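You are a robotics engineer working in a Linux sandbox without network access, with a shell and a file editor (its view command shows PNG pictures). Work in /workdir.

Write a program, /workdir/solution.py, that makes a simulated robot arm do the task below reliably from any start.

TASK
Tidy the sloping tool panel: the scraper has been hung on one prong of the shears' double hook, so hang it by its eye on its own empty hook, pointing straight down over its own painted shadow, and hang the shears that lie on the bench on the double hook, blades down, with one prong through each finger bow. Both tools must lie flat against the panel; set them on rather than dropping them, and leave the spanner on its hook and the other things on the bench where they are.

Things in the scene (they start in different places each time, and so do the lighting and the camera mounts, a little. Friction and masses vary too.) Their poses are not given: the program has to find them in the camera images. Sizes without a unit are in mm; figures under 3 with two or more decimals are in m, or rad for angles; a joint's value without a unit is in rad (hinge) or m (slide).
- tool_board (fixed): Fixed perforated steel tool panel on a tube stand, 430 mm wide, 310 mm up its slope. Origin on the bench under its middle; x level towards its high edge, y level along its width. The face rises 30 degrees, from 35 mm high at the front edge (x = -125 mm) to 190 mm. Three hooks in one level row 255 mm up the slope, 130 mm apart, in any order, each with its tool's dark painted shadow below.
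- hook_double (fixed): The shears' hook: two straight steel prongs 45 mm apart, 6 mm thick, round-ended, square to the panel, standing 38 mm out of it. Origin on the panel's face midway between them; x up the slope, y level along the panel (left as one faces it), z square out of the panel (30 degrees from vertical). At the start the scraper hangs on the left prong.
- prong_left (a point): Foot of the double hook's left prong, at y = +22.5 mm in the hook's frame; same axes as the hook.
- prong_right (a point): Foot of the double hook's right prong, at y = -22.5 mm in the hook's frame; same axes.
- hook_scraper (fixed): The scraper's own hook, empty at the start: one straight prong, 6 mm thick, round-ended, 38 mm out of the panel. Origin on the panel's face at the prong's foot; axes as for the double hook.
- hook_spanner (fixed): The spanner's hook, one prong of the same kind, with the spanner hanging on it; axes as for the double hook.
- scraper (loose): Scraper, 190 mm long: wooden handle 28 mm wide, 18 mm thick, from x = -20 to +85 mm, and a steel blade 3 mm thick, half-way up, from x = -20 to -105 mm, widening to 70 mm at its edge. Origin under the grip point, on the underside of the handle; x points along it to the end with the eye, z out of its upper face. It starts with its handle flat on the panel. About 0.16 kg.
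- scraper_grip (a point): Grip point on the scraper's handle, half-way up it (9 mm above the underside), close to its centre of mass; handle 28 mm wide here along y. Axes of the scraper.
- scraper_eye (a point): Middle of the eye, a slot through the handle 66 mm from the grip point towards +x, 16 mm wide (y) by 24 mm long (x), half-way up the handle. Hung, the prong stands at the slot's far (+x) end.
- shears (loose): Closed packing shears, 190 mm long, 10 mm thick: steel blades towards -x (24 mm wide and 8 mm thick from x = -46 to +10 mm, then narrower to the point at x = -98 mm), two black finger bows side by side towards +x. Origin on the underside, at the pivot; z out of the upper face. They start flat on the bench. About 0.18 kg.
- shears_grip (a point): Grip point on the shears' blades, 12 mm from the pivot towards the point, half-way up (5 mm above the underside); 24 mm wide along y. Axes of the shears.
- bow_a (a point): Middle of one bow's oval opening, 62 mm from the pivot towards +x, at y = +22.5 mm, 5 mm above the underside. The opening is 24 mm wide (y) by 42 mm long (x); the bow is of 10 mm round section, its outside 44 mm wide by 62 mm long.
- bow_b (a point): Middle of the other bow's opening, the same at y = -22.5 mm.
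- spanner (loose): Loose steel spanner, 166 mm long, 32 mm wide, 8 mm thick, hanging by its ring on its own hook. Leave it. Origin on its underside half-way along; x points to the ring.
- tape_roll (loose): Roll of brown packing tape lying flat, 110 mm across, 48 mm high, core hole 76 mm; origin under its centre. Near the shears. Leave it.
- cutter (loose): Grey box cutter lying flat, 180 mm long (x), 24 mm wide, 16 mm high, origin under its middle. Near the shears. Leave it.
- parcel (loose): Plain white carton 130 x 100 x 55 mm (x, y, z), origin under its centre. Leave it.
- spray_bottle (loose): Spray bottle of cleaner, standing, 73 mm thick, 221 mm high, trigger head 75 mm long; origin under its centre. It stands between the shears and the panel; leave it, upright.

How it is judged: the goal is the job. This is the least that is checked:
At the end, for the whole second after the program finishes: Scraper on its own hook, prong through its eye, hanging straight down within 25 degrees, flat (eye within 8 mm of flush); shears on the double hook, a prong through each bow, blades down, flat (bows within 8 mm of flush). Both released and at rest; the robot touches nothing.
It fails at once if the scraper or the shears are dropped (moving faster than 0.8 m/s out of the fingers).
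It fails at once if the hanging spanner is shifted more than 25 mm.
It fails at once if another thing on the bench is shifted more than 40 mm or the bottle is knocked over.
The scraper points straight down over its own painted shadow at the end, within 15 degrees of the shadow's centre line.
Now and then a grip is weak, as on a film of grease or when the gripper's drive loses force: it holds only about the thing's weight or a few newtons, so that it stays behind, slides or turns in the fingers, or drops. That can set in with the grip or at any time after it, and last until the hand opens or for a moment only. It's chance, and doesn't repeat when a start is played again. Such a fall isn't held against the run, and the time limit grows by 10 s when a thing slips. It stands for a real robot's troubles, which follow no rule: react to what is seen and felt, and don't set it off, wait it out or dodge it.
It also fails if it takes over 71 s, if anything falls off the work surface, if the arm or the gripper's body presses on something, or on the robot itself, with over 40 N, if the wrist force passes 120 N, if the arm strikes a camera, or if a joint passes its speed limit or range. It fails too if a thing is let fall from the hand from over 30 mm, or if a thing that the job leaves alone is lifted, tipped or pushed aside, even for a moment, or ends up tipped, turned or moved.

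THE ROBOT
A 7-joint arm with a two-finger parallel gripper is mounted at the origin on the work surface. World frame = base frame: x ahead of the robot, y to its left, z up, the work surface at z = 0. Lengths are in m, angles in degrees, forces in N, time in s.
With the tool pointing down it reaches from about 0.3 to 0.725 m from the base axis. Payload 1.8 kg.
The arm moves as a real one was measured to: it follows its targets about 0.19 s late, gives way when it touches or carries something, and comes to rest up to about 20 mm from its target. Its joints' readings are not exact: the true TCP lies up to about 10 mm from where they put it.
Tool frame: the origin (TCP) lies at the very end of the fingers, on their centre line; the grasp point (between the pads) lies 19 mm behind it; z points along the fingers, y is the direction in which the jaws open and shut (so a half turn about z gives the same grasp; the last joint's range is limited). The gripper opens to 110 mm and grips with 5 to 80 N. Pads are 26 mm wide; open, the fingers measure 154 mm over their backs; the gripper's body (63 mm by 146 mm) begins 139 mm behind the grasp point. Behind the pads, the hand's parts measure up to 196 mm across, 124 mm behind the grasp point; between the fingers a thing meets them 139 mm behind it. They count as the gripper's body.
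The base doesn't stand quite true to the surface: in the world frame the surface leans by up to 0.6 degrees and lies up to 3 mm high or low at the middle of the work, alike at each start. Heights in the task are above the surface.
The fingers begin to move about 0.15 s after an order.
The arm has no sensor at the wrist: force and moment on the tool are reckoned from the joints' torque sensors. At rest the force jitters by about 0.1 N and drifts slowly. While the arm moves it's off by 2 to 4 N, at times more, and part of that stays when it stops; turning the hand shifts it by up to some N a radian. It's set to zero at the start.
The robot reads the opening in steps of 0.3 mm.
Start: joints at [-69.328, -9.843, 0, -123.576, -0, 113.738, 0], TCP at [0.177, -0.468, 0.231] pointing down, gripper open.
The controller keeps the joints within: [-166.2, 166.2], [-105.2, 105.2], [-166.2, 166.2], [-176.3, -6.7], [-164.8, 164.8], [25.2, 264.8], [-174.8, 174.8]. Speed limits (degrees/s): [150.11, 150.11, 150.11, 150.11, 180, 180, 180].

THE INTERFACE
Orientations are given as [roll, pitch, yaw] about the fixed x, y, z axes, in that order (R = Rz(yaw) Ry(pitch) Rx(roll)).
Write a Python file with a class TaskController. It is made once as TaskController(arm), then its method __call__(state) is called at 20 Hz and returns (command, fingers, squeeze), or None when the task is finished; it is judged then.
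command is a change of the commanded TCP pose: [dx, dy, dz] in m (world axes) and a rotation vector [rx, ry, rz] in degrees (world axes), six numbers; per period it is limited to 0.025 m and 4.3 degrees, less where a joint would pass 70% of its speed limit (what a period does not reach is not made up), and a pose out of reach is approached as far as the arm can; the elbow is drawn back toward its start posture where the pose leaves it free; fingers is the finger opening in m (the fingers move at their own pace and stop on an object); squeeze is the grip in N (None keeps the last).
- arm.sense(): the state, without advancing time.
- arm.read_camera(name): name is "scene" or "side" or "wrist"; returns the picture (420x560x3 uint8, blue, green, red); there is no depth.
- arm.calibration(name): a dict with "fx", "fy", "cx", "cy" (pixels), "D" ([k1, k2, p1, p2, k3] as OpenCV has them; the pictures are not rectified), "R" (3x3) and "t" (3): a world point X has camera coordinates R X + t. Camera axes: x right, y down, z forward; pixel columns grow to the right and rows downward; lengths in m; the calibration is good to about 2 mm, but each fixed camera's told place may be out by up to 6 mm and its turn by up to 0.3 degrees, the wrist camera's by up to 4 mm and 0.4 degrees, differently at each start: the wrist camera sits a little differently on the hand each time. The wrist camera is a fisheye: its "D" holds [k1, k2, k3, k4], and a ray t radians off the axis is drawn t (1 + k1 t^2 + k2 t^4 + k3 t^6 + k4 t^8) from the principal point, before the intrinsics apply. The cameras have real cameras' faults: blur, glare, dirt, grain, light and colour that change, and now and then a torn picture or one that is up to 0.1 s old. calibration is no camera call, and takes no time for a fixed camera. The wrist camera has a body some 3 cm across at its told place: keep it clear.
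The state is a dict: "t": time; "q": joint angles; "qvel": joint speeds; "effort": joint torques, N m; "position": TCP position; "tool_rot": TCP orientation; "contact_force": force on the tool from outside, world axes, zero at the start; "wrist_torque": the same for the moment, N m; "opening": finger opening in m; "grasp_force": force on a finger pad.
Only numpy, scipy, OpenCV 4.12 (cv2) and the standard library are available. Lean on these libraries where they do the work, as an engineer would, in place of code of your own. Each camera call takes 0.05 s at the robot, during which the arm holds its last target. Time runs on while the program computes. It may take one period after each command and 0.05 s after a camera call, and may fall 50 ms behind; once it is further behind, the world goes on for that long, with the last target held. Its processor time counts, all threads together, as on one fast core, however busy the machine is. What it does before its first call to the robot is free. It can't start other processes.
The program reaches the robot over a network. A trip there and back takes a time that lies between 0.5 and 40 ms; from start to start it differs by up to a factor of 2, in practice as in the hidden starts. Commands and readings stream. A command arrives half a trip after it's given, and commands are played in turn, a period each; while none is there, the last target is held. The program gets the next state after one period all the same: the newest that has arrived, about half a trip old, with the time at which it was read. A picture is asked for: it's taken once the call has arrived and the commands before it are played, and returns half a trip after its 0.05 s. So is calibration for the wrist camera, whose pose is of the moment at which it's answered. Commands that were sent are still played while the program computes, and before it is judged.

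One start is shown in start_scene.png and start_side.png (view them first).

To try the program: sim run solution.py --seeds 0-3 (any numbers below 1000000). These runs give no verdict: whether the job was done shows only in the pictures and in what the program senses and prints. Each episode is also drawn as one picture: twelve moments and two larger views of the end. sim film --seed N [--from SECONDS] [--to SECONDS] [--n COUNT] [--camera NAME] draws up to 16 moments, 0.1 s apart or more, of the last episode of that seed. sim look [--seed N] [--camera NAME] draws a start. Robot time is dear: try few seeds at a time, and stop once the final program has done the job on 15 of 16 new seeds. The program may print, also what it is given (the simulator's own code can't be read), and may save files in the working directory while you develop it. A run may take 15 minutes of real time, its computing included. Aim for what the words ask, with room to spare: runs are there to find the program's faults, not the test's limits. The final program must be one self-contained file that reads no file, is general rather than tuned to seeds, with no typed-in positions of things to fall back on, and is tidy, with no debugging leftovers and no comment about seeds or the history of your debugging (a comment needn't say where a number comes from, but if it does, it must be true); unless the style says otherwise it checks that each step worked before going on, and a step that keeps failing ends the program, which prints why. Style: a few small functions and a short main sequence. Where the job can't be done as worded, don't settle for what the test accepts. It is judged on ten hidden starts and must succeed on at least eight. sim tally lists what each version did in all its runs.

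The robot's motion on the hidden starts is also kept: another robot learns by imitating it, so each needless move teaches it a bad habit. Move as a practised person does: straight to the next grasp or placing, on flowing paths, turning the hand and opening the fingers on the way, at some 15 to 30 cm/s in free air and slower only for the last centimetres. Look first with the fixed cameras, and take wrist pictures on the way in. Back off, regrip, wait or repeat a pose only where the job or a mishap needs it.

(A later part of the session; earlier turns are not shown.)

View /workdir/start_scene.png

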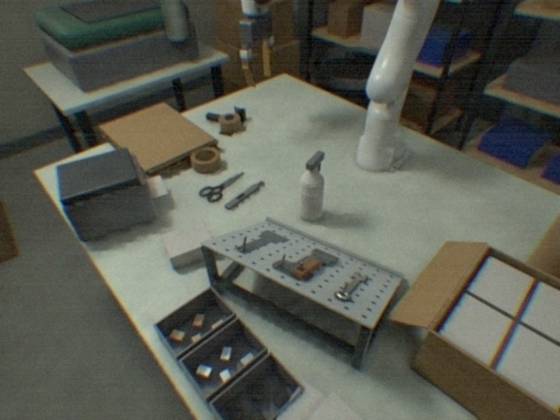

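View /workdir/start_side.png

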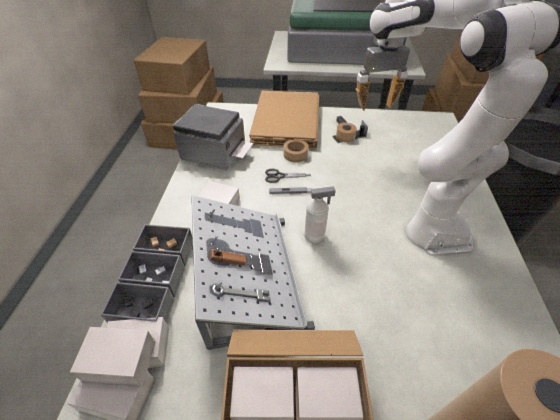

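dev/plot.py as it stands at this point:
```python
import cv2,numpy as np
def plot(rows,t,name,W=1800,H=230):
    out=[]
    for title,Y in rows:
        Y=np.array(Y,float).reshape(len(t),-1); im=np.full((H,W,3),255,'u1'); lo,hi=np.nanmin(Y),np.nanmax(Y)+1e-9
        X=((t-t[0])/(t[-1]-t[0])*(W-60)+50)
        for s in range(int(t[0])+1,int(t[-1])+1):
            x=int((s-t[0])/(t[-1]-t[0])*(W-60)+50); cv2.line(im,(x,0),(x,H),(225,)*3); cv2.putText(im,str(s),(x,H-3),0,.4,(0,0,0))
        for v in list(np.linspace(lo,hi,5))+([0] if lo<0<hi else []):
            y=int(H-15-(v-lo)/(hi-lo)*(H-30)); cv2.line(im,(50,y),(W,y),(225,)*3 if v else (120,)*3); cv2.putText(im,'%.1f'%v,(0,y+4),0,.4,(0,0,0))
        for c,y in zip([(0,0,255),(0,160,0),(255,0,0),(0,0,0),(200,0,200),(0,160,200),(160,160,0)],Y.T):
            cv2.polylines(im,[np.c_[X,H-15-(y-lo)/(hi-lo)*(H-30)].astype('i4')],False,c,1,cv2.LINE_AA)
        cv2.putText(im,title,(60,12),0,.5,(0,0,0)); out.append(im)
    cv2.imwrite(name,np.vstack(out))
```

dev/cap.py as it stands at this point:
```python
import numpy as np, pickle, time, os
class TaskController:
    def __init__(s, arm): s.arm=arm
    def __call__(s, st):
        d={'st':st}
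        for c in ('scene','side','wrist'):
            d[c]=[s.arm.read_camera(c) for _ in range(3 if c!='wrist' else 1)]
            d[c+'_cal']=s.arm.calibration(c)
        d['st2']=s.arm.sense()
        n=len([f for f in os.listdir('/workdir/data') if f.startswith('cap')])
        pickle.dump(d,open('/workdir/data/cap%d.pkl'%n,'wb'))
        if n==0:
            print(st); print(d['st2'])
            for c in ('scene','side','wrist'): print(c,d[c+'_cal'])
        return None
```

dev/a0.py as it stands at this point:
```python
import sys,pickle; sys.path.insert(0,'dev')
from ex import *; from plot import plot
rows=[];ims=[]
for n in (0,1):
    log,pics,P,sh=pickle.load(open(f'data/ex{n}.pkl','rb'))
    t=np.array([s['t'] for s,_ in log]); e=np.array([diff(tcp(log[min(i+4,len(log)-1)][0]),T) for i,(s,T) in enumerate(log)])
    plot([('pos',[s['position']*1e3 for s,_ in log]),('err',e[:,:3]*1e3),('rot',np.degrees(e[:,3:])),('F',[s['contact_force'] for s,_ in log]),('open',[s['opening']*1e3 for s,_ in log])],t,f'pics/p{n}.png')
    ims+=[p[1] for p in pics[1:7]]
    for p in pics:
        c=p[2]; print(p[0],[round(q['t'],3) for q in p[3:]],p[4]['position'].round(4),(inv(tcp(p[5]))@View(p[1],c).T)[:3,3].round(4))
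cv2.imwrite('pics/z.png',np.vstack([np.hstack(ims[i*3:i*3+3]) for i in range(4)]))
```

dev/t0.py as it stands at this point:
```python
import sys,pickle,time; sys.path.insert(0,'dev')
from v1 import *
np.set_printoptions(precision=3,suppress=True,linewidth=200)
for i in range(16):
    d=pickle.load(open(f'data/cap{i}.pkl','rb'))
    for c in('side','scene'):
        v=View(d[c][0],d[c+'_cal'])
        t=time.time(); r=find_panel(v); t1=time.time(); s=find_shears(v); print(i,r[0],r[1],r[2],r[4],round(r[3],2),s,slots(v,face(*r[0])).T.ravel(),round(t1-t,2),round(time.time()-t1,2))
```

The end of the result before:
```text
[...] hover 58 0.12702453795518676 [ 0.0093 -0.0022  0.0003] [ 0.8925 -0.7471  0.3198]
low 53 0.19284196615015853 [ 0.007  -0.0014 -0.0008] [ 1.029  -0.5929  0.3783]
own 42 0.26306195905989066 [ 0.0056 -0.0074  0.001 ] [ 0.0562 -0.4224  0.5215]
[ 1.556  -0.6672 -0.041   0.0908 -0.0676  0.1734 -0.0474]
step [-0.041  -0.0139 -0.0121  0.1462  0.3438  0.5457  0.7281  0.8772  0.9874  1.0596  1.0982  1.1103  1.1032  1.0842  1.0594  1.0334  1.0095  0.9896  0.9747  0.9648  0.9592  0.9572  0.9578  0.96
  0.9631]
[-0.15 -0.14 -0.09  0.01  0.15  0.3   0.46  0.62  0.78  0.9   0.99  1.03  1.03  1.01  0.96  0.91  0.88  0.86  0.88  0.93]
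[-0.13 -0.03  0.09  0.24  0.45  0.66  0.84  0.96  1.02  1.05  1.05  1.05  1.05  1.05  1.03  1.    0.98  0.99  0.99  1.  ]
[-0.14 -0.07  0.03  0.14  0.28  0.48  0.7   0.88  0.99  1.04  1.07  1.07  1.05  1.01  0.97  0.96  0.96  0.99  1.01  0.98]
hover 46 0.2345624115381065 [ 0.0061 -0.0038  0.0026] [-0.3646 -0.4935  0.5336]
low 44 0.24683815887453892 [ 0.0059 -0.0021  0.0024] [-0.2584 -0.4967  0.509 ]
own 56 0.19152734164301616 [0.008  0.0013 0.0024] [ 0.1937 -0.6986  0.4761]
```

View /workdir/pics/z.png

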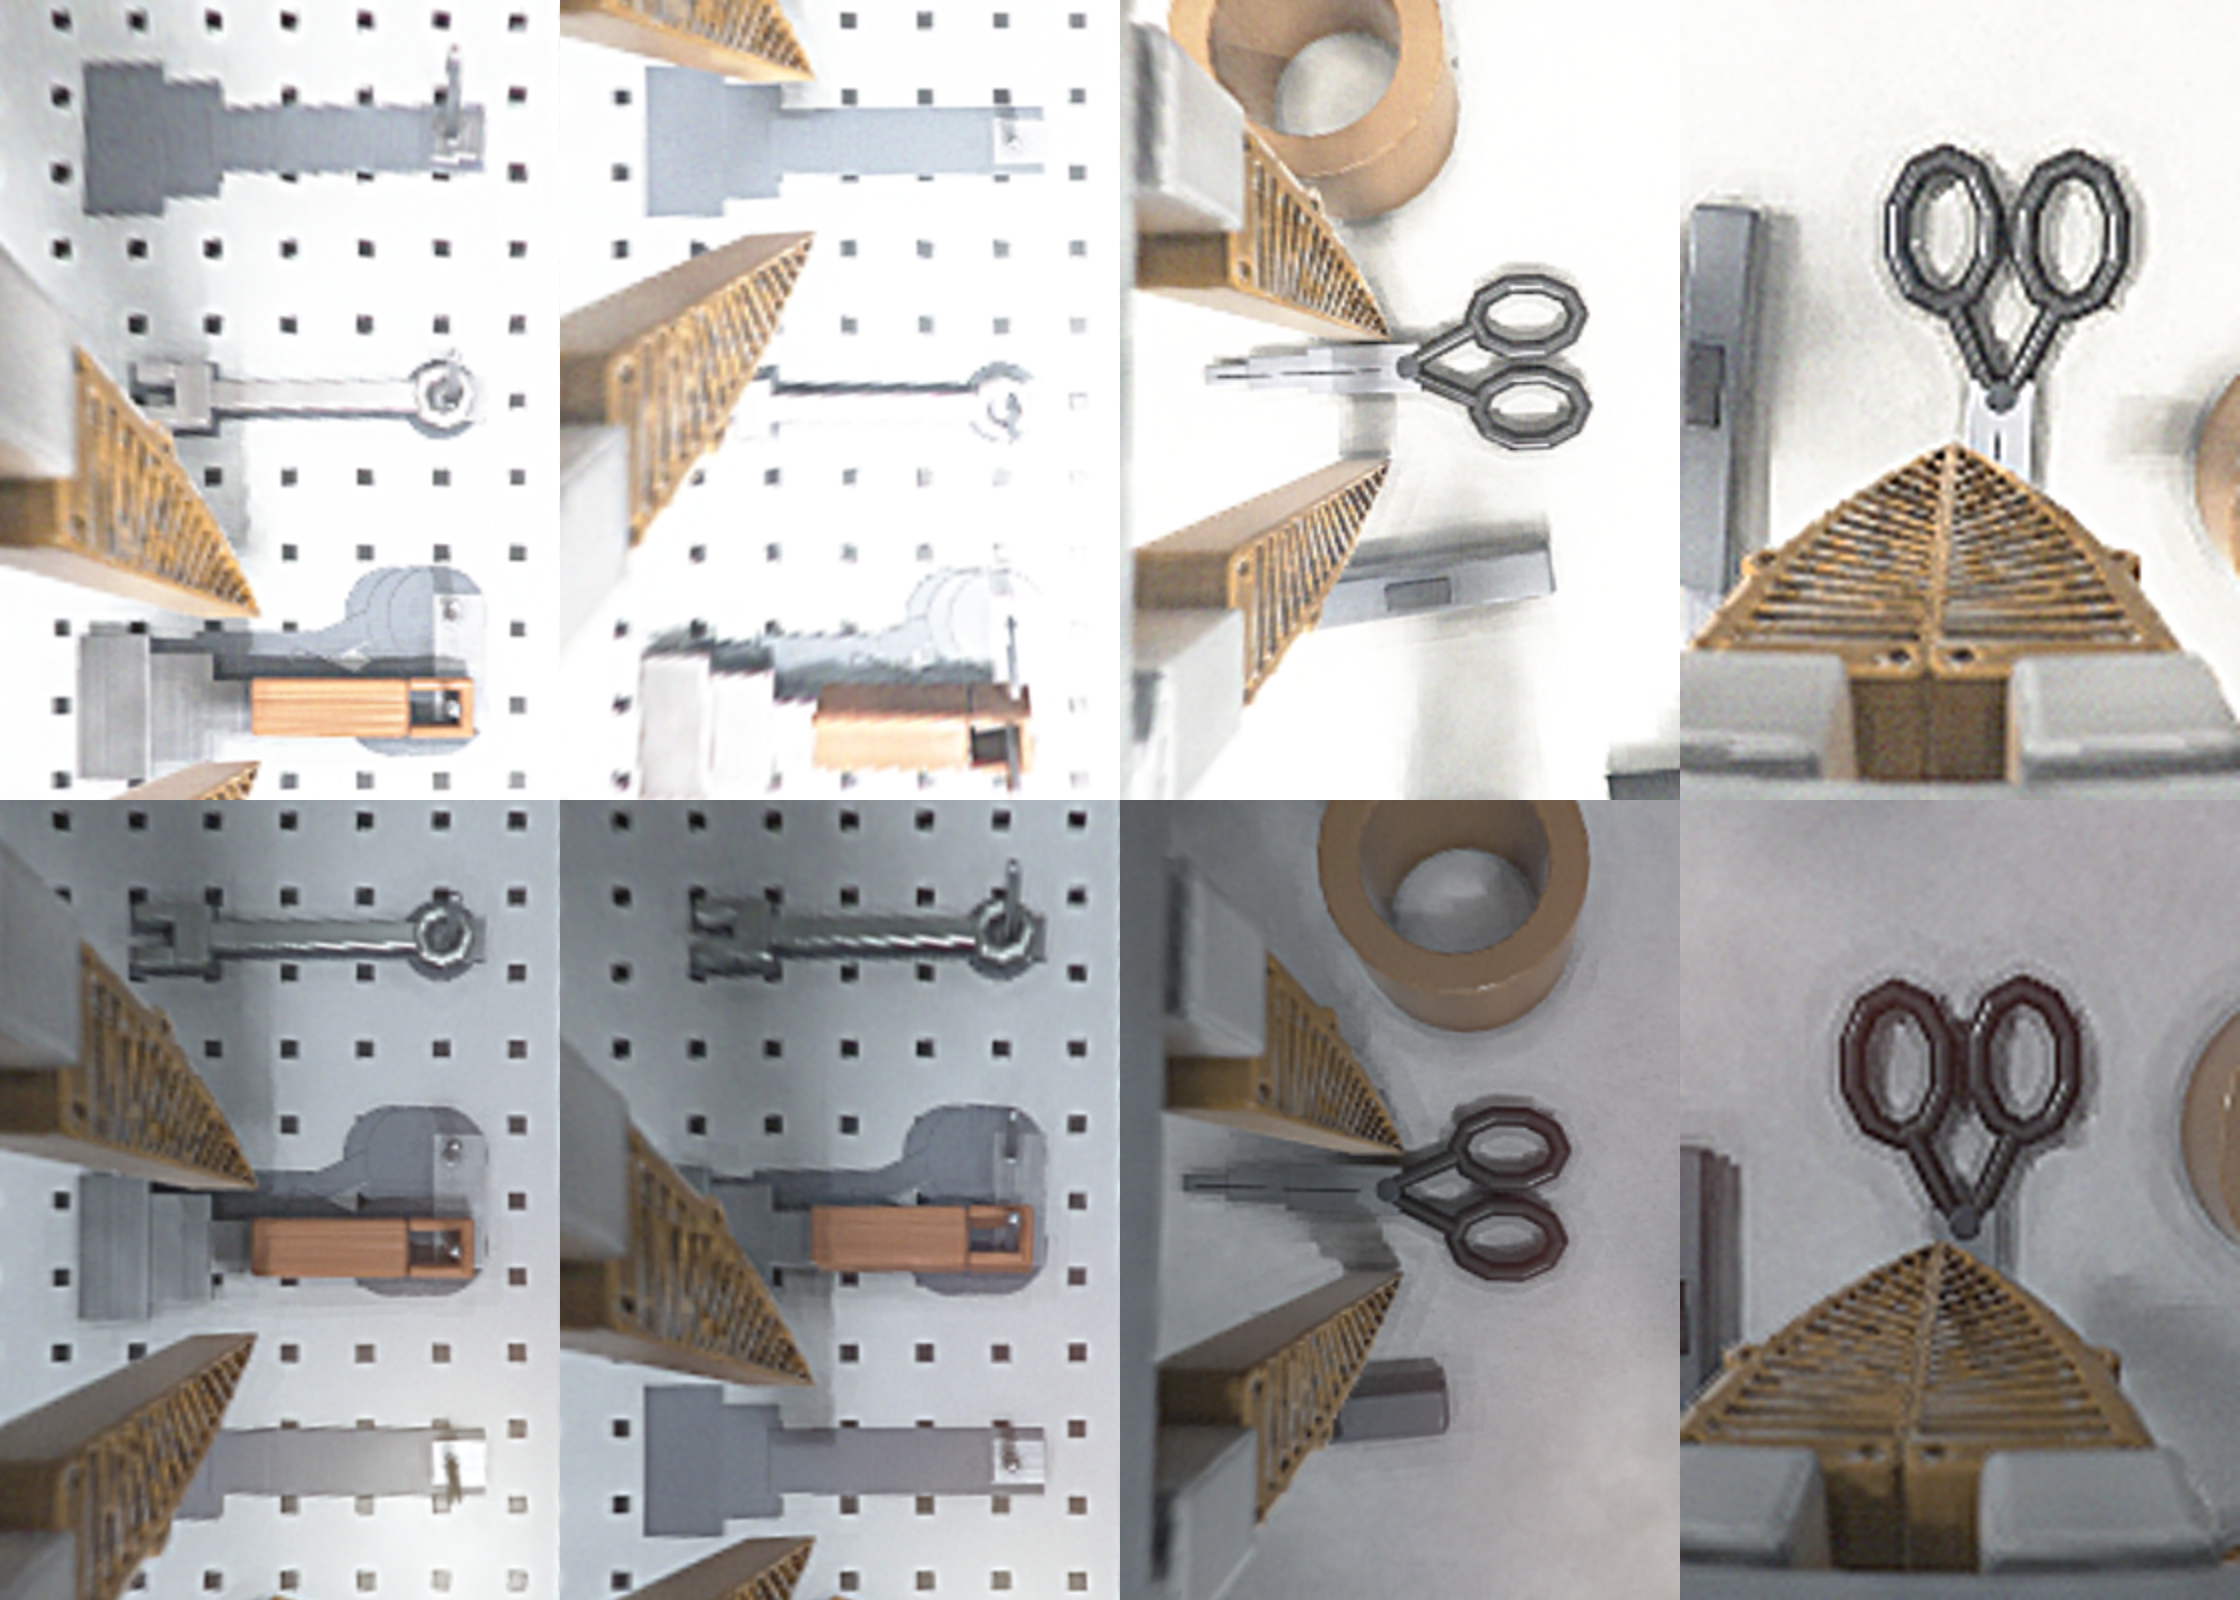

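```bash
cd /workdir; cat > solution.py <<'E'
"""Tidy the tool panel: move the scraper to its own hook, then hang the shears.

The fixed cameras give the rough layout. Near each goal the wrist camera measures the
panel (by its grid of holes) and the tool in one picture, so that the errors of the arm
and of the camera mount cancel. Heights are found by touch.

Poses are 4x4 matrices, lengths are in m and angles in rad. The panel's frame lies on
its face, in the middle of the low edge: x up the slope, y to the left, z out of it.
"""
from collections import deque

import cv2
import numpy as np
from numpy.linalg import inv, norm
from scipy.interpolate import BSpline
from scipy.optimize import least_squares
from scipy.spatial.transform import Rotation

cv2.setNumThreads(1)

PERIOD = 0.05
SLOPE = np.radians(30)
PANEL_AREA = ((0.0, 0.31), (-0.215, 0.215))
WORK_AREA = ((0.05, 0.8), (-0.7, 0.7))
HOLE_PITCH, HOLE_GRID = 0.038, np.array([8, 11])
FIRST_HOLE = np.array([0.155, 0.0]) - HOLE_PITCH * (HOLE_GRID - 1) / 2
HOOK_X, HOOK_YS = 0.255, (-0.13, 0.0, 0.13)
PRONG_Y, PRONG_LENGTH = 0.0225, 0.038

CRUISE_HEIGHT = 0.30      # clears the 221 mm bottle with a tool in the hand
HOVER = 0.08              # height over a surface at which an approach begins
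FAST, NEAR, CREEP = 0.28, 0.10, 0.03
TURN_RATE = np.radians(65)
WRIST_RANGE = np.radians(165)
OPEN, SQUEEZE = 0.056, 50
ATTEMPTS = 4


class Mishap(Exception):
    """A step did not work."""


# ---------------------------------------------------------------- geometry

def pose(x=0.0, y=0.0, z=0.0, yaw=0.0, pitch=0.0, roll=0.0):
    T = np.eye(4)
    T[:3, :3] = Rotation.from_euler("ZYX", (yaw, pitch, roll)).as_matrix()
    T[:3, 3] = x, y, z
    return T


BENCH = pose()
POINT_DOWN = pose(roll=np.pi)


def apply(T, points):
    return np.asarray(points) @ T[:3, :3].T + T[:3, 3]


def heading(T):
    return np.arctan2(T[1, 0], T[0, 0])


def wrap(angle):
    return (angle + np.pi) % (2 * np.pi) - np.pi


def panel_pose(x, y, yaw):
    """The panel's frame for a stand at (x, y) on the bench."""
    return pose(x, y, 0, yaw) @ pose(-0.125, 0, 0.035, pitch=-SLOPE)


def hand_coords(T):
    """A hand pose as six numbers, its yaw counted the way the last joint can turn."""
    yaw, pitch, roll = Rotation.from_matrix(T[:3, :3]).as_euler("ZYX")
    bearing = np.arctan2(T[1, 3], T[0, 3])
    yaw = bearing + np.clip(wrap(yaw - bearing), -WRIST_RANGE, WRIST_RANGE)
    return np.r_[T[:3, 3], yaw, pitch, roll]


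def hand_pose(state):
    """The hand's frame: at the TCP, z pointing back up the fingers, x towards the camera."""
    return pose(*state["position"], *np.radians(state["tool_rot"])[::-1]) @ POINT_DOWN


# ---------------------------------------------------------------- pictures

class View:
    """A picture with the lens and the pose of the camera that took it."""

    def __init__(self, image, calibration, camera=None):
        c = calibration
        self.K = np.array([[c["fx"], 0, c["cx"]], [0, c["fy"], c["cy"]], [0, 0, 1]])
        self.D = np.asarray(c["D"], float)
        self.lens = cv2.fisheye if len(self.D) == 4 else cv2
        self.camera = camera_pose(c) if camera is None else camera
        blue, green, red = cv2.split(image.astype(np.float32))
        self.dark = -np.log(blue + green + red + 60)
        self.warm = (red - blue) / (red + blue + 30)

    def project(self, points):
        local = apply(inv(self.camera), points).reshape(-1, 1, 3)
        return self.lens.projectPoints(local, np.zeros(3), np.zeros(3), self.K, self.D)[0][:, 0]

    def rays(self, pixels):
        flat = self.lens.undistortPoints(pixels.reshape(-1, 1, 2), self.K, self.D)[:, 0]
        return np.c_[flat, np.ones(len(flat))] @ self.camera[:3, :3].T

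    def plan(self, channel, plane, area, step):
        """A channel seen square on to a plane: columns along its x, rows along its y."""
        (x0, x1), (y0, y1) = area
        to_ray = (inv(self.camera) @ plane)[:3, [0, 1, 3]] @ [[step, 0, x0], [0, step, y0], [0, 0, 1]]
        size = round((x1 - x0) / step) + 1, round((y1 - y0) / step) + 1
        maps = self.lens.initUndistortRectifyMap(self.K, self.D, inv(to_ray), np.eye(3), size, cv2.CV_32FC1)
        return cv2.remap(getattr(self, channel), *maps, cv2.INTER_LINEAR, borderMode=cv2.BORDER_REPLICATE)


def camera_pose(calibration):
    T = np.eye(4)
    T[:3, :3], T[:3, 3] = calibration["R"], calibration["t"]
    return inv(T)


def grown(area, margin):
    return tuple((low - margin, high + margin) for low, high in area)


def find_spots(dark, radius):
    """Sub-pixel centres of small dark spots."""
    half = round(2.8 * radius)
    bell = cv2.getGaussianKernel(2 * half + 1, radius, cv2.CV_32F)
    spot = bell @ bell.T - (bell @ bell.T).mean()
    dark = dark - dark.mean()
    shape = cv2.matchTemplate(dark, spot, cv2.TM_CCOEFF_NORMED)
    depth = cv2.matchTemplate(dark, spot, cv2.TM_CCORR) * np.ptp(spot) / (spot ** 2).sum()
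    peaks = (depth == cv2.dilate(depth, np.ones((5, 5)))) & (shape > 0.62) & (depth > 0.08)
    y, x = np.array(np.nonzero(peaks[1:-1, 1:-1])) + 1

    def vertex(before, after):
        return (after - before) / (4 * depth[y, x] - 2 * (before + after) + 1e-9)

    return np.c_[x + vertex(depth[y, x - 1], depth[y, x + 1]),
                 y + vertex(depth[y - 1, x], depth[y + 1, x])] + half


def lay_grid(points, pull=0.0):
    """Lay the grid of holes over spots in the panel's plane, drawn by `pull` to its origin.

    Returns which spots are holes, the holes they are, and the lead over the next best laying.
    """
    cells = (points - FIRST_HOLE) / HOLE_PITCH
    phase = np.angle(np.exp(2j * np.pi * cells).sum(0)) / (2 * np.pi)
    index = np.round(cells - phase).astype(int)
    on_grid = norm(cells - phase - index, axis=1) < 0.22
    if on_grid.sum() < 15:
        raise Mishap("the panel's holes are not to be seen")
    low = index.min(0) - HOLE_GRID
    seen = np.zeros(index.max(0) - low + HOLE_GRID + 1, np.float32)
    seen[tuple((index[on_grid] - low).T)] = 1
    votes = cv2.matchTemplate(seen, np.ones(HOLE_GRID, np.float32), cv2.TM_CCORR)
    shifts = np.indices(votes.shape).reshape(2, -1).T + low
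    votes = votes.ravel() - pull * norm(shifts + phase, axis=1)
    second, best = np.argsort(votes)[-2:]
    index -= shifts[best]
    is_hole = on_grid & ((index >= 0) & (index < HOLE_GRID)).all(1)
    holes = np.c_[FIRST_HOLE + HOLE_PITCH * index[is_hole], np.zeros(is_hole.sum())]
    return is_hole, holes, votes[best] - votes[second]


def find_panel(view):
    """The stand's (x, y, yaw) from one fixed camera, and how sure that is."""
    pixels = find_spots(view.dark, 1.1)
    if len(pixels) < 15:
        raise Mishap("the panel's holes are not to be seen")
    rays, eye = view.rays(pixels), view.camera[:3, 3]
    ranges = np.arange(0.3, 0.9, 0.015)
    best = (-1,)
    for yaw in np.radians(np.arange(-75, 76, 1.5)):
        to_panel = inv(panel_pose(0, 0, yaw))
        local = rays @ to_panel[:3, :3].T
        slants = local[:, :2] / -local[:, 2:]
        heights = apply(to_panel, eye)[2] + ranges * np.sin(SLOPE)
        regular = abs(np.exp(2j * np.pi / HOLE_PITCH * heights[:, None, None] * slants).sum(1)).prod(1)
        if regular.max() > best[0]:
            best = regular.max(), yaw, ranges[regular.argmax()], slants
    _, yaw, distance, slants = best
    stand = distance * np.cos(yaw), distance * np.sin(yaw), yaw
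    above = apply(inv(panel_pose(*stand)), eye)
    points = above[:2] + above[2] * slants
    near = norm(points, axis=1) < 1.0
    is_hole, holes, lead = lay_grid(points[near])
    pixels = pixels[near][is_hole]
    fit = least_squares(lambda s: (view.project(apply(panel_pose(*s), holes)) - pixels).ravel(),
                        stand, loss="soft_l1", f_scale=0.5)
    return fit.x, lead


def refine_panel(view, panel):
    """The panel's pose as the wrist camera sees it."""
    area, step = grown(PANEL_AREA, 0.04), 0.002
    points = find_spots(view.plan("dark", panel, area, step), 1.9) * step + np.array(area)[:, 0]
    is_hole, holes, _ = lay_grid(points, pull=4.0)
    pixels = view.project(apply(panel, np.c_[points[is_hole], holes[:, 2]]))
    fit = least_squares(lambda p: (view.project(apply(panel @ pose(*p), holes)) - pixels).ravel(),
                        np.zeros(6), loss="soft_l1", f_scale=0.3, xtol=1e-4, ftol=1e-4)
    if np.median(abs(fit.fun)) > 0.4 or norm(fit.x[3:]) > np.radians(4):
        raise Mishap("the wrist picture does not fit the panel")
    return panel @ pose(*fit.x)


def find_hooks(views, panel):
    """The y of the double hook (the wooden handle is on it) and of the scraper's (a wide shadow)."""
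    def level(channel, y, z, area):
        return np.mean([np.median(v.plan(channel, panel @ pose(0, y, z), area, 0.004)) for v in views])

    wood = {y: level("warm", y + PRONG_Y, SCRAPER.top, ((0.17, 0.23), (-0.008, 0.008))) for y in HOOK_YS}
    double = max(wood, key=wood.get)
    shadow = {y: level("dark", y, 0, ((0.08, 0.1), (-0.03, 0.03)))
              - level("dark", y, 0, ((0.03, 0.055), (-0.03, 0.03))) for y in HOOK_YS if y != double}
    if wood[double] - np.median(list(wood.values())) < 0.05 or np.ptp(list(shadow.values())) < 0.08:
        raise Mishap("the hooks cannot be told apart")
    return double, max(shadow, key=shadow.get)


# ---------------------------------------------------------------- tools

def scraper_shape(x, y):
    handle = (x > -0.02) & (x < 0.085) & (abs(y) < 0.014)
    eye = (abs(x - 0.066) < 0.012) & (abs(y) < 0.008)
    return 1.0 * (handle & ~eye)


def shears_shape(x, y):
    def oval(length, width):
        return np.hypot((x - 0.062) / length, (abs(y) - PRONG_Y) / width) < 0.5

    blades = (x > -0.098) & (x < 0.01) & (abs(y) < np.interp(x, (-0.098, -0.046), (0.004, 0.012)))
    shanks = (x > 0) & (x < 0.04) & (abs(abs(y) - 0.48 * x) < 0.005)
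    return np.maximum(0.4 * blades, (shanks | oval(0.062, 0.044)) & ~oval(0.042, 0.024))


class Tool:
    """A tool's measures along its own axes, and its looks.

    `channel` is the picture channel in which `shape` stands out at the height `top`; `head` is
    the part that the fingers never hide. It is threaded with the prong at `thread_x`, where there
    is most room, and let go with the prong at `rest_x`, just short of where it will hang.
    """

    def __init__(self, name, shape, channel, top, head, grip_x, width, thread_x, rest_x):
        self.name, self.shape, self.channel, self.top, self.head = name, shape, channel, top, head
        self.grip, self.width, self.thread_x, self.rest_x = pose(grip_x), width, thread_x, rest_x
        self.head_template = self.template(head, 0.001)

    def template(self, area, step, yaw=0.0):
        x, y = np.meshgrid(*(np.arange(low - step / 3, high + step / 2, step / 3) for low, high in area))
        cos, sin = np.cos(yaw), np.sin(yaw)
        fine = self.shape(cos * x + sin * y, cos * y - sin * x).astype(np.float32)
        return cv2.GaussianBlur(fine, (0, 0), 3 * max(0.0012 / step, 0.7))[1::3, 1::3].copy()


SCRAPER = Tool("scraper", scraper_shape, "warm", 0.018, ((0.02, 0.097), (-0.024, 0.024)),
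               grip_x=0.0, width=0.028, thread_x=0.067, rest_x=0.073)
SHEARS = Tool("shears", shears_shape, "dark", 0.006, ((0.018, 0.1), (-0.052, 0.052)),
              grip_x=-0.012, width=0.024, thread_x=0.064, rest_x=0.076)


def match_tool(view, tool, guesses, reach):
    """The best fit of the tool's head within `reach` of any guessed pose: (score, pose)."""
    fits = []
    for guess in guesses:
        plan = view.plan(tool.channel, guess @ pose(z=tool.top), grown(tool.head, reach), 0.001)
        scores = cv2.matchTemplate(plan - plan.mean(), tool.head_template, cv2.TM_CCOEFF_NORMED)
        _, score, _, corner = cv2.minMaxLoc(scores)
        fits.append((score, corner, plan, guess))
    score, corner, plan, guess = max(fits, key=lambda fit: fit[0])
    warp = np.float32([[1, 0, corner[0]], [0, 1, corner[1]]])
    try:
        score, warp = cv2.findTransformECC(tool.head_template, plan, warp, cv2.MOTION_EUCLIDEAN,
                                           (cv2.TERM_CRITERIA_COUNT | cv2.TERM_CRITERIA_EPS, 15, 1e-4), None, 1)
    except cv2.error:
        return 0.0, guess
    origin = np.array(tool.head)[:, 0]
    return score, guess @ pose(*(origin - reach + 0.001 * warp[:, 2]), 0, heading(warp)) @ pose(*-origin)


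def find_lying(view, tool, guess, reach=0.03):
    """The pose of a tool that lies near `guess`, in the same plane."""
    middle = pose(tool.thread_x)
    turned = [guess @ middle @ pose(yaw=yaw) @ inv(middle) for yaw in np.radians((-12, 0, 12))]
    score, found = match_tool(view, tool, turned, reach)
    if score < 0.6:
        raise Mishap(f"no {tool.name} where expected")
    return found


def find_held(view, tool, hand):
    """The tool's pose in the hand's frame; it may have slid or tipped between the pads."""
    def tipped(degrees):
        return [hand @ pose(pitch=np.radians(angle)) @ inv(tool.grip) for angle in degrees]

    score, found = match_tool(view, tool, tipped([0]), 0.02)
    tipped_score, tipped_found = match_tool(view, tool, tipped([-24, -16, -9, 9, 16, 24, 32, 42]), 0.02)
    if tipped_score > score + 0.03:
        score, found = tipped_score, tipped_found
    held = inv(hand) @ found
    if score < 0.6 or abs(held[2, 0]) > np.sin(np.radians(27)):
        raise Mishap(f"the {tool.name} turned in the fingers")
    return held


def search_tool(views, tool, plane, area):
    """The likeliest pose of a tool anywhere on a plane, by the two views that agree best."""
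    step, half = 0.004, 0.108
    plans = [v.plan(tool.channel, plane @ pose(z=tool.top), grown(area, half), step) for v in views]
    plans = [cv2.morphologyEx(plan, cv2.MORPH_TOPHAT, np.ones((13, 13))) for plan in plans]
    ripple = np.indices(plans[0].shape).sum(0) % 2 * np.float32(0.04)    # so blank areas score low
    best = (-1, None)
    for yaw in np.radians(np.arange(0, 360, 12)):
        template = tool.template(((-half, half),) * 2, step, yaw)
        scores = [cv2.matchTemplate(plan + ripple, template, cv2.TM_CCOEFF_NORMED) for plan in plans]
        loose = [cv2.dilate(score, np.ones((5, 5))) for score in scores]
        agreed = np.max([np.maximum(scores[i] + loose[j], loose[i] + scores[j])
                         for i in range(len(views)) for j in range(i)], axis=0) / 2
        _, score, _, cell = cv2.minMaxLoc(agreed)
        if score > best[0]:
            best = score, plane @ pose(*(np.array(area)[:, 0] + step * np.array(cell)), 0, yaw)
    return best


# ---------------------------------------------------------------- the arm

class Robot:
    """Smooth motion that makes up for the arm's friction. Moves are generators of commands.

    A move drives `aim`; the arm is sent along a running mean of it, so one move flows into the next.
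    """

    BLEND = np.hanning(10)[1:-1] / np.hanning(10).sum()
    GAIN = 0.13
    MAX_TRIM = np.array([0.04] * 3 + [0.1] * 3)

    def __init__(self, arm, state):
        self.arm, self.state, self.clock = arm, state, state["t"]
        self.lens = arm.calibration("wrist")
        self.mount = inv(self.hand) @ camera_pose(self.lens)
        self.sent, self.trim = self.hand, np.zeros(6)
        self.fingers, self.holding = OPEN, None
        self.stop_here()

    @property
    def hand(self):
        return hand_pose(self.state)

    def stop_here(self):
        self.aim = hand_coords(self.hand)
        self.aims = deque([self.aim] * len(self.BLEND), len(self.BLEND))
        self.targets = deque([self.aim] * 3, 3)
        self.expected = deque([self.aim] * 2, 2)

    def step(self, aim, trim=np.eye(6)):
        """One period's command. `trim` passes those parts of the tracking error that are corrected."""
        if self.holding and self.state["opening"] < self.holding.width / 2:
            raise Mishap(f"the {self.holding.name} slipped from the fingers")
        periods = max(1, round((self.state["t"] - self.clock) / PERIOD))
        self.clock = self.state["t"]
        for late in reversed(range(min(periods, 20))):    # the arm's measured response to its targets
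            self.expected.append(1.535 * self.expected[1] - 0.651 * self.expected[0] + 0.116 * self.targets[0])
            if late:
                self.targets.append(self.targets[-1])
        error = self.expected[1] - hand_coords(self.hand)
        error[3] = wrap(error[3])
        self.trim = np.clip(self.trim + self.GAIN * trim @ error, -self.MAX_TRIM, self.MAX_TRIM)
        self.aim = aim
        self.aims.append(aim)
        self.targets.append(self.BLEND @ np.array(self.aims))
        before, self.sent = self.sent, pose(*(self.targets[-1] + self.trim))
        turn = Rotation.from_matrix(self.sent[:3, :3] @ before[:3, :3].T).as_rotvec(degrees=True)
        return np.r_[self.sent[:3, 3] - before[:3, 3], turn], self.fingers, SQUEEZE

    def line(self, goal, speed):
        start, end = self.aim, hand_coords(goal)
        time = max(norm((end - start)[:3]) / speed, norm((end - start)[3:]) / TURN_RATE)
        return np.linspace(start, end, int(np.ceil(time / PERIOD)) + 1)[1:]

    def move(self, goal, speed):
        for aim in self.line(goal, speed):
            yield self.step(aim)

    def arc(self, goal):
        """Aims that lead up, over all that stands on the bench, and down the goal's z axis."""
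        start, end = self.aim, hand_coords(goal)
        rise = np.r_[start[:2], max(start[2], CRUISE_HEIGHT)]
        fall = end[:3] + goal[:3, 2] * max(CRUISE_HEIGHT - end[2], 0) / goal[2, 2]
        bend = (fall - rise) * min(0.2 / (norm(fall - rise) + 1e-6), 0.45)
        spline = BSpline([0, 0, 0, 1, 2, 3, 4, 4, 4], [start[:3], rise, rise + bend, fall - bend, fall, end[:3]], 2)
        points = spline(np.linspace(0, 4, 200))
        run = np.r_[0, np.cumsum(norm(np.diff(points, axis=0), axis=1))]
        time = max(run[-1] / FAST, 1.5 * norm((end - start)[3:]) / TURN_RATE)
        share = np.linspace(0, 1, int(time / PERIOD) + 2)[1:]
        path = np.transpose([np.interp(share * run[-1], run, axis) for axis in points.T])
        return np.c_[path, start[3:] + np.outer(share ** 2 * (3 - 2 * share), (end - start)[3:])]

    def wait(self, done, timeout, trim=np.eye(6)):
        end = self.state["t"] + timeout
        while not done() and self.state["t"] < end:
            yield self.step(self.aim, trim)

    def line_up(self, goal, tolerance):
        """Wait until the hand has come onto the goal's z axis and stays there."""
        offsets = deque(maxlen=3)

        def on_axis():
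            offsets.append(norm((inv(goal) @ self.hand)[:2, 3]))
            return len(offsets) == 3 and max(offsets) < tolerance

        yield from self.wait(on_axis, 2.0)

    def lower(self, legs, goal):
        """Go along (pose, speed) legs and on past `goal` until something bears the hand.

        Returns the hand's height over the goal at the touch.
        """
        normal = goal[:3, 2]
        sideways = np.eye(6)
        sideways[:3, :3] -= np.outer(normal, normal)
        forces, heights = deque(maxlen=16), deque(maxlen=3)
        for leg, speed in [*legs, (goal @ pose(z=-0.04), CREEP)]:
            for aim in self.line(leg, speed):
                forces.append(normal @ self.state["contact_force"])
                heights.append((inv(goal) @ self.hand)[2, 3])
                push = forces[-1] - np.median(list(forces)[:6])
                if push > 12 or (push > 3.5 and heights[0] - heights[-1] < 0.001):
                    self.stop_here()
                    return heights[-1]
                yield self.step(aim, sideways)
        raise Mishap("no surface felt where it should be")

    def set_fingers(self, opening):
        """Open or close, leaving the arm at ease, until the fingers have stopped."""
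        self.fingers, self.holding = opening, None
        openings = deque(maxlen=3)
        earliest = self.state["t"] + 0.35

        def stopped():
            openings.append(self.state["opening"])
            return self.state["t"] > earliest and np.ptp(openings) < 0.0007

        yield from self.wait(stopped, 1.5, np.zeros((6, 6)))
        self.stop_here()

    def rise(self, base, slide=0.0):
        """Go straight out from `base` to the hover height, at least past the prongs' ends."""
        yield from self.move(base @ pose(slide, 0, 0.012), NEAR / 2)
        yield from self.move(base @ pose(slide, 0, HOVER), 1.5 * NEAR)
        yield from self.wait(lambda: (inv(base) @ self.hand)[2, 3] > PRONG_LENGTH, 1.5)

    def wrist_view(self):
        """A wrist picture and the hand's pose when it was taken."""
        before = hand_coords(hand_pose(self.arm.sense()))
        image = self.arm.read_camera("wrist")
        self.state = self.arm.sense()
        hand = pose(*(before + hand_coords(self.hand)) / 2)
        return View(image, self.lens, hand @ self.mount), hand

    def fixed_views(self):
        return [View(self.arm.read_camera(name), self.arm.calibration(name)) for name in ("side", "scene")]


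# ---------------------------------------------------------------- the job

def insist(look, tries=3):
    """Call `look` again if it fails, since a single picture can be spoilt."""
    for _ in range(tries - 1):
        try:
            return look()
        except Mishap:
            pass
    return look()


def is_sloping(T):
    return T[2, 2] < np.cos(SLOPE / 2)


class Job:
    def __init__(self, robot):
        self.robot, self.panel, self.place = robot, None, None

    def run(self):
        double_y, single_y, shears = insist(self.survey)
        scraper = self.panel @ pose(HOOK_X - SCRAPER.rest_x, double_y + PRONG_Y)
        yield from self.tidy(SCRAPER, scraper, single_y)
        yield from self.tidy(SHEARS, shears, double_y)
        yield from self.robot.wait(lambda: False, 0.4)
        print("done: both tools were seen hanging on their hooks")

    def survey(self):
        """Find the panel, the order of its hooks and the shears with the fixed cameras."""
        views, stands = self.robot.fixed_views(), []
        for view in views:
            try:
                stands.append(find_panel(view))
            except Mishap:
                continue
        surest, lead = max(stands, key=lambda stand: stand[1], default=(None, 0))
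        if lead < 1.5:
            raise Mishap("the panel was not found")
        self.panel = panel_pose(*np.mean([s for s, _ in stands if norm(s - surest) < 0.018], axis=0))
        score, shears = search_tool(views, SHEARS, BENCH, WORK_AREA)
        if score < 0.45:
            raise Mishap("the shears were not found")
        return *find_hooks(views, self.panel), shears

    def tidy(self, tool, place, hook_y):
        self.place = place
        for attempt in range(ATTEMPTS):
            try:
                if attempt:
                    yield from self.recover(tool, hook_y)
                    if self.hangs(tool, hook_y):
                        return
                yield from self.pick(tool)
                yield from self.hang(tool, hook_y)
                return
            except Mishap as mishap:
                print(f"{self.robot.state['t']:.1f} s: {mishap}")
        raise Mishap(f"the {tool.name} could not be hung in {ATTEMPTS} attempts")

    def travel(self, goal, tool=None):
        """Go to a hover pose: directly if it is close or along the panel, else over the top."""
        robot = self.robot
        here = pose(*robot.aim)
        if norm(goal[:2, 3] - here[:2, 3]) < 0.06 or (is_sloping(here) and is_sloping(goal)):
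            yield from robot.move(goal, 0.8 * FAST)
            return
        checked = tool is None
        for aim in robot.arc(goal):
            yield robot.step(aim)
            if not checked and robot.hand[2, 3] > CRUISE_HEIGHT / 2:
                checked = insist(lambda: self.see_held(tool)) is not None

    def see_held(self, tool):
        view, hand = self.robot.wrist_view()
        return find_held(view, tool, hand)

    def see_lying(self, tool):
        """Update `place`, where the tool lies, from a wrist picture."""
        view, _ = self.robot.wrist_view()
        if is_sloping(self.place):
            before, self.panel = self.panel, refine_panel(view, self.panel)
            self.place = self.panel @ inv(before) @ self.place
        self.place = find_lying(view, tool, self.place)

    def pick(self, tool):
        robot = self.robot
        robot.fingers = OPEN
        grasp = self.place @ tool.grip
        yield from self.travel(grasp @ pose(z=HOVER + 0.02))
        yield from robot.move(grasp @ pose(z=0.05), NEAR)
        yield from robot.wait(lambda: norm((inv(grasp) @ robot.hand)[:3, 3]) < HOVER, 1.0)
        insist(lambda: self.see_lying(tool))
        grasp = self.place @ tool.grip
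        yield from robot.move(grasp @ pose(z=0.032), NEAR)
        yield from robot.line_up(grasp, 0.006)
        height = yield from robot.lower([(grasp @ pose(z=0.008), 0.06)], grasp)
        if height > 0.016:
            raise Mishap(f"the fingers met something above the {tool.name}")
        yield from robot.set_fingers(0.0)
        if abs(robot.state["opening"] - tool.width) > 0.007:
            yield from robot.set_fingers(OPEN)
            raise Mishap(f"the fingers did not close on the {tool.name}")
        robot.holding = tool
        yield from robot.rise(robot.hand, slide=0.005 if is_sloping(grasp) else 0.0)

    def sight_hook(self, tool, hook_y):
        """The hand poses that put the held tool flat on its hook: to thread it, and to let go."""
        view, hand = self.robot.wrist_view()
        self.panel = refine_panel(view, self.panel)
        held = find_held(view, tool, hand)
        return [self.panel @ pose(HOOK_X - x, hook_y) @ inv(held) for x in (tool.thread_x, tool.rest_x)]

    def hang(self, tool, hook_y):
        robot = self.robot

        def over(goal, height):
            return self.panel @ pose(z=height) @ inv(self.panel) @ goal

        thread = self.panel @ pose(HOOK_X - tool.thread_x, hook_y) @ tool.grip
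        yield from self.travel(over(thread, HOVER), tool)
        for _ in range(ATTEMPTS):
            yield from robot.move(over(thread, PRONG_LENGTH + 0.024), NEAR)
            yield from robot.line_up(over(thread, HOVER), 0.006)
            thread, rest = insist(lambda: self.sight_hook(tool, hook_y))
            yield from robot.move(over(thread, PRONG_LENGTH + 0.011), NEAR / 2)
            yield from robot.line_up(over(thread, PRONG_LENGTH + 0.011), 0.002)
            height = yield from robot.lower([(over(thread, 0.02), 0.05), (over(rest, 0.005), 0.04)], rest)
            if height < 0.014:
                break
            print(f"{robot.state['t']:.1f} s: the {tool.name} met a prong's end")
        else:
            raise Mishap(f"the {tool.name} would not go over the hook")
        self.place = self.panel @ pose(HOOK_X - tool.rest_x, hook_y)
        yield from robot.set_fingers(OPEN)
        yield from robot.rise(robot.hand)
        insist(lambda: self.see_lying(tool))
        if not self.hangs(tool, hook_y):
            raise Mishap(f"the {tool.name} did not come to hang straight on the hook")

    def hangs(self, tool, hook_y):
        on_panel = inv(self.panel) @ self.place
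        prong = apply(inv(on_panel), (HOOK_X, hook_y, 0))
        return (abs(heading(on_panel)) < np.radians(10)
                and abs(prong[0] - tool.thread_x) < 0.02 and norm(prong[1:]) < 0.011)

    def recover(self, tool, hook_y):
        """Empty the hand and find out where the tool lies now."""
        robot = self.robot
        yield from robot.set_fingers(OPEN)
        yield from robot.rise(robot.hand)
        insist(lambda: self.see_lying(tool))


class TaskController:
    def __init__(self, arm):
        self.arm, self.robot, self.commands = arm, None, None

    def __call__(self, state):
        if self.robot is None:
            self.robot = Robot(self.arm, state)
            self.commands = Job(self.robot).run()
        self.robot.state = state
        try:
            return next(self.commands, None)
        except Mishap as mishap:
            print(f"giving up: {mishap}")
            return None
E
cat > dev/tail.py <<'E'

# ======== dev logging
import pickle,os,time
LOG=dict(steps=[],pics=[],ev=[],fixed=[])
_T=[0]
def _wrapf(name,show):
    f=globals()[name]
    def g(*a,**k):
        try: r=f(*a,**k)
        except Mishap as e:
            LOG['ev'].append((_T[0],name,'FAIL '+str(e),len(LOG['pics'])-1)); raise
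        LOG['ev'].append((_T[0],name,show(r,*a),len(LOG['pics'])-1)); return r
    globals()[name]=g
def _c(T): return np.r_[T[:3,3]*1e3,np.degrees(Rotation.from_matrix(T[:3,:3]).as_euler('ZYX'))].round(1).tolist()
_wrapf('refine_panel',lambda r,v,p:_c(inv(p@pose(.255))@r@pose(.255)))
_wrapf('find_held',lambda r,*a:_c(r))
_wrapf('find_lying',lambda r,v,t,g,*a:_c(inv(g)@r))
_wrapf('search_tool',lambda r,*a:(round(r[0],2),_c(r[1])))
_mt=match_tool
def match_tool(v,t,g,reach):
    r=_mt(v,t,g,reach); LOG['ev'].append((_T[0],'  score',round(r[0],3),len(LOG['pics'])-1)); return r
_step=Robot.step
def step(s,*a,**k):
    r=_step(s,*a,**k); LOG['steps'].append((s.state,s.aim,s.expected[1],s.trim.copy(),s.fingers)); return r
Robot.step=step
_low=Robot.lower
def lower(s,legs,goal,*a):
    h=yield from _low(s,legs,goal,*a); LOG['ev'].append((s.state['t'],'touch',_c(inv(goal)@s.hand),-1)); return h
Robot.lower=lower
_hg=Job.hangs
def hangs(s,t,y):
    r=_hg(s,t,y); LOG['ev'].append((_T[0],'HANGS',(bool(r),_c(inv(s.panel@pose(HOOK_X,y))@s.place@pose(t.rest_x))),-1)); return r
Job.hangs=hangs
class _Arm:
    def __init__(s,a): s.a=a; s.sense=a.sense
    def calibration(s,n):
        c=s.a.calibration(n); LOG[n]=c; return c
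    def read_camera(s,n):
        im=s.a.read_camera(n); st=s.a.sense(); _T[0]=st['t']; (LOG['pics'] if n=='wrist' else LOG['fixed']).append((im,st,n)); return im
_TC=TaskController
class TaskController(_TC):
    def __init__(s,arm): super().__init__(_Arm(arm))
    def __call__(s,st):
        r=super().__call__(st)
        if 'tamper' in globals() and r is not None: r=tamper(s,st,r)
        if r is None:
            LOG['mount']=s.robot.mount
            n=len([f for f in os.listdir('/workdir/data') if f.startswith('run')])
            pickle.dump(LOG,open('/workdir/data/run%d.pkl'%n,'wb')); print('log',n)
        return r
E
cat > dev/go.sh <<'E'
#!/bin/bash
cd /workdir; cat solution.py dev/tail.py $2 > dev/logged.py; sim run dev/logged.py --seeds $1
E
chmod +x dev/go.sh
cat > dev/an.py <<'E'
import sys,pickle; sys.path[:0]=['dev','.']
from solution import *; from plot import plot
for n in sys.argv[1:]:
    L=pickle.load(open(f'data/run{n}.pkl','rb')); S=L['steps']; print('--- run',n)
    for e in L['ev']: print(round(e[0],2),*e[1:])
    t=np.array([s[0]['t'] for s in S]); H=np.array([hand_coords(hand_pose(s[0])) for s in S]); E=np.array([s[2] for s in S])
    err=np.array([hand_pose(s[0])[:3,:3].T@(h-e)[:3] for s,h,e in zip(S,H,E)])
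    v=np.gradient(H[:,:3],t+1e-6*np.arange(len(t)),axis=0)
    plot([('pos',H[:,:3]*1e3),('speed',norm(v,axis=1)*1e3),('err hand frame',err.clip(-.015,.015)*1e3),('rot err',np.degrees(H-E)[:,3:]),('F',[hand_pose(s[0])[:3,:3].T@s[0]['contact_force'] for s in S]),('open/grasp',[(min(s[0]['opening']*1e3,60),s[0]['grasp_force']) for s in S])],t,f'pics/p{n}.png',H=200)
    ims=[cv2.resize(p[0][90:290,180:380],None,fx=2,fy=2,interpolation=cv2.INTER_CUBIC) for p in L['pics']]
    for i,(im,p) in enumerate(zip(ims,L['pics'])): cv2.putText(im,'%d %.1f'%(i,p[1]['t']),(5,20),0,.7,(0,0,255),2)
    while len(ims)%5: ims.append(ims[0]*0)
    cv2.imwrite(f'pics/w{n}.png',np.vstack([np.hstack(ims[i:i+5]) for i in range(0,len(ims),5)]))
E
cat > dev/t2.py <<'E'
import sys,pickle,time; sys.path.insert(0,'.')
from solution import *
np.set_printoptions(precision=3,suppress=True,linewidth=200)
class R: pass
for i in range(16):
  d=pickle.load(open(f'data/cap{i}.pkl','rb'))
  for k in range(1):
    r=R(); V=[View(d[c][k],d[c+'_cal']) for c in('side','scene')]; r.fixed_views=lambda:V
    j=Job(r); t=time.time()
    try: a,b,s=j.survey(); print(i,j.panel[:2,3],a,b,s[:2,3],round(np.degrees(heading(s))),round(time.time()-t,2),[round(float(find_panel(v)[1])) for v in V],search_tool(V,SHEARS,BENCH,WORK_AREA)[0])
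    except Mishap as e: print(i,e)
E
python3 dev/t2.py
```

```text
Traceback (most recent call last):
  File "/workdir/dev/t2.py", line 10, in <module>
    try: a,b,s=j.survey(); print(i,j.panel[:2,3],a,b,s[:2,3],round(np.degrees(heading(s))),round(time.time()-t,2),[round(float(find_panel(v)[1])) for v in V],search_tool(V,SHEARS,BENCH,WORK_AREA)[0])
               ~~~~~~~~^^
  File "/workdir/solution.py", line 510, in survey
    score, shears = search_tool(views, SHEARS, BENCH, WORK_AREA)
                    ~~~~~~~~~~~^^^^^^^^^^^^^^^^^^^^^^^^^^^^^^^^^
  File "/workdir/solution.py", line 321, in search_tool
    scores = [cv2.matchTemplate(plan + ripple, template, cv2.TM_CCOEFF_NORMED) for plan in plans]
              ~~~~~~~~~~~~~~~~~^^^^^^^^^^^^^^^^^^^^^^^^^^^^^^^^^^^^^^^^^^^^^^^
cv2.error: OpenCV(4.12.0) /io/opencv/modules/imgproc/src/templmatch.cpp:1168: error: (-215:Assertion failed) (depth == CV_8U || depth == CV_32F) && type == _templ.type() && _img.dims() <= 2 in function 'matchTemplate'
```

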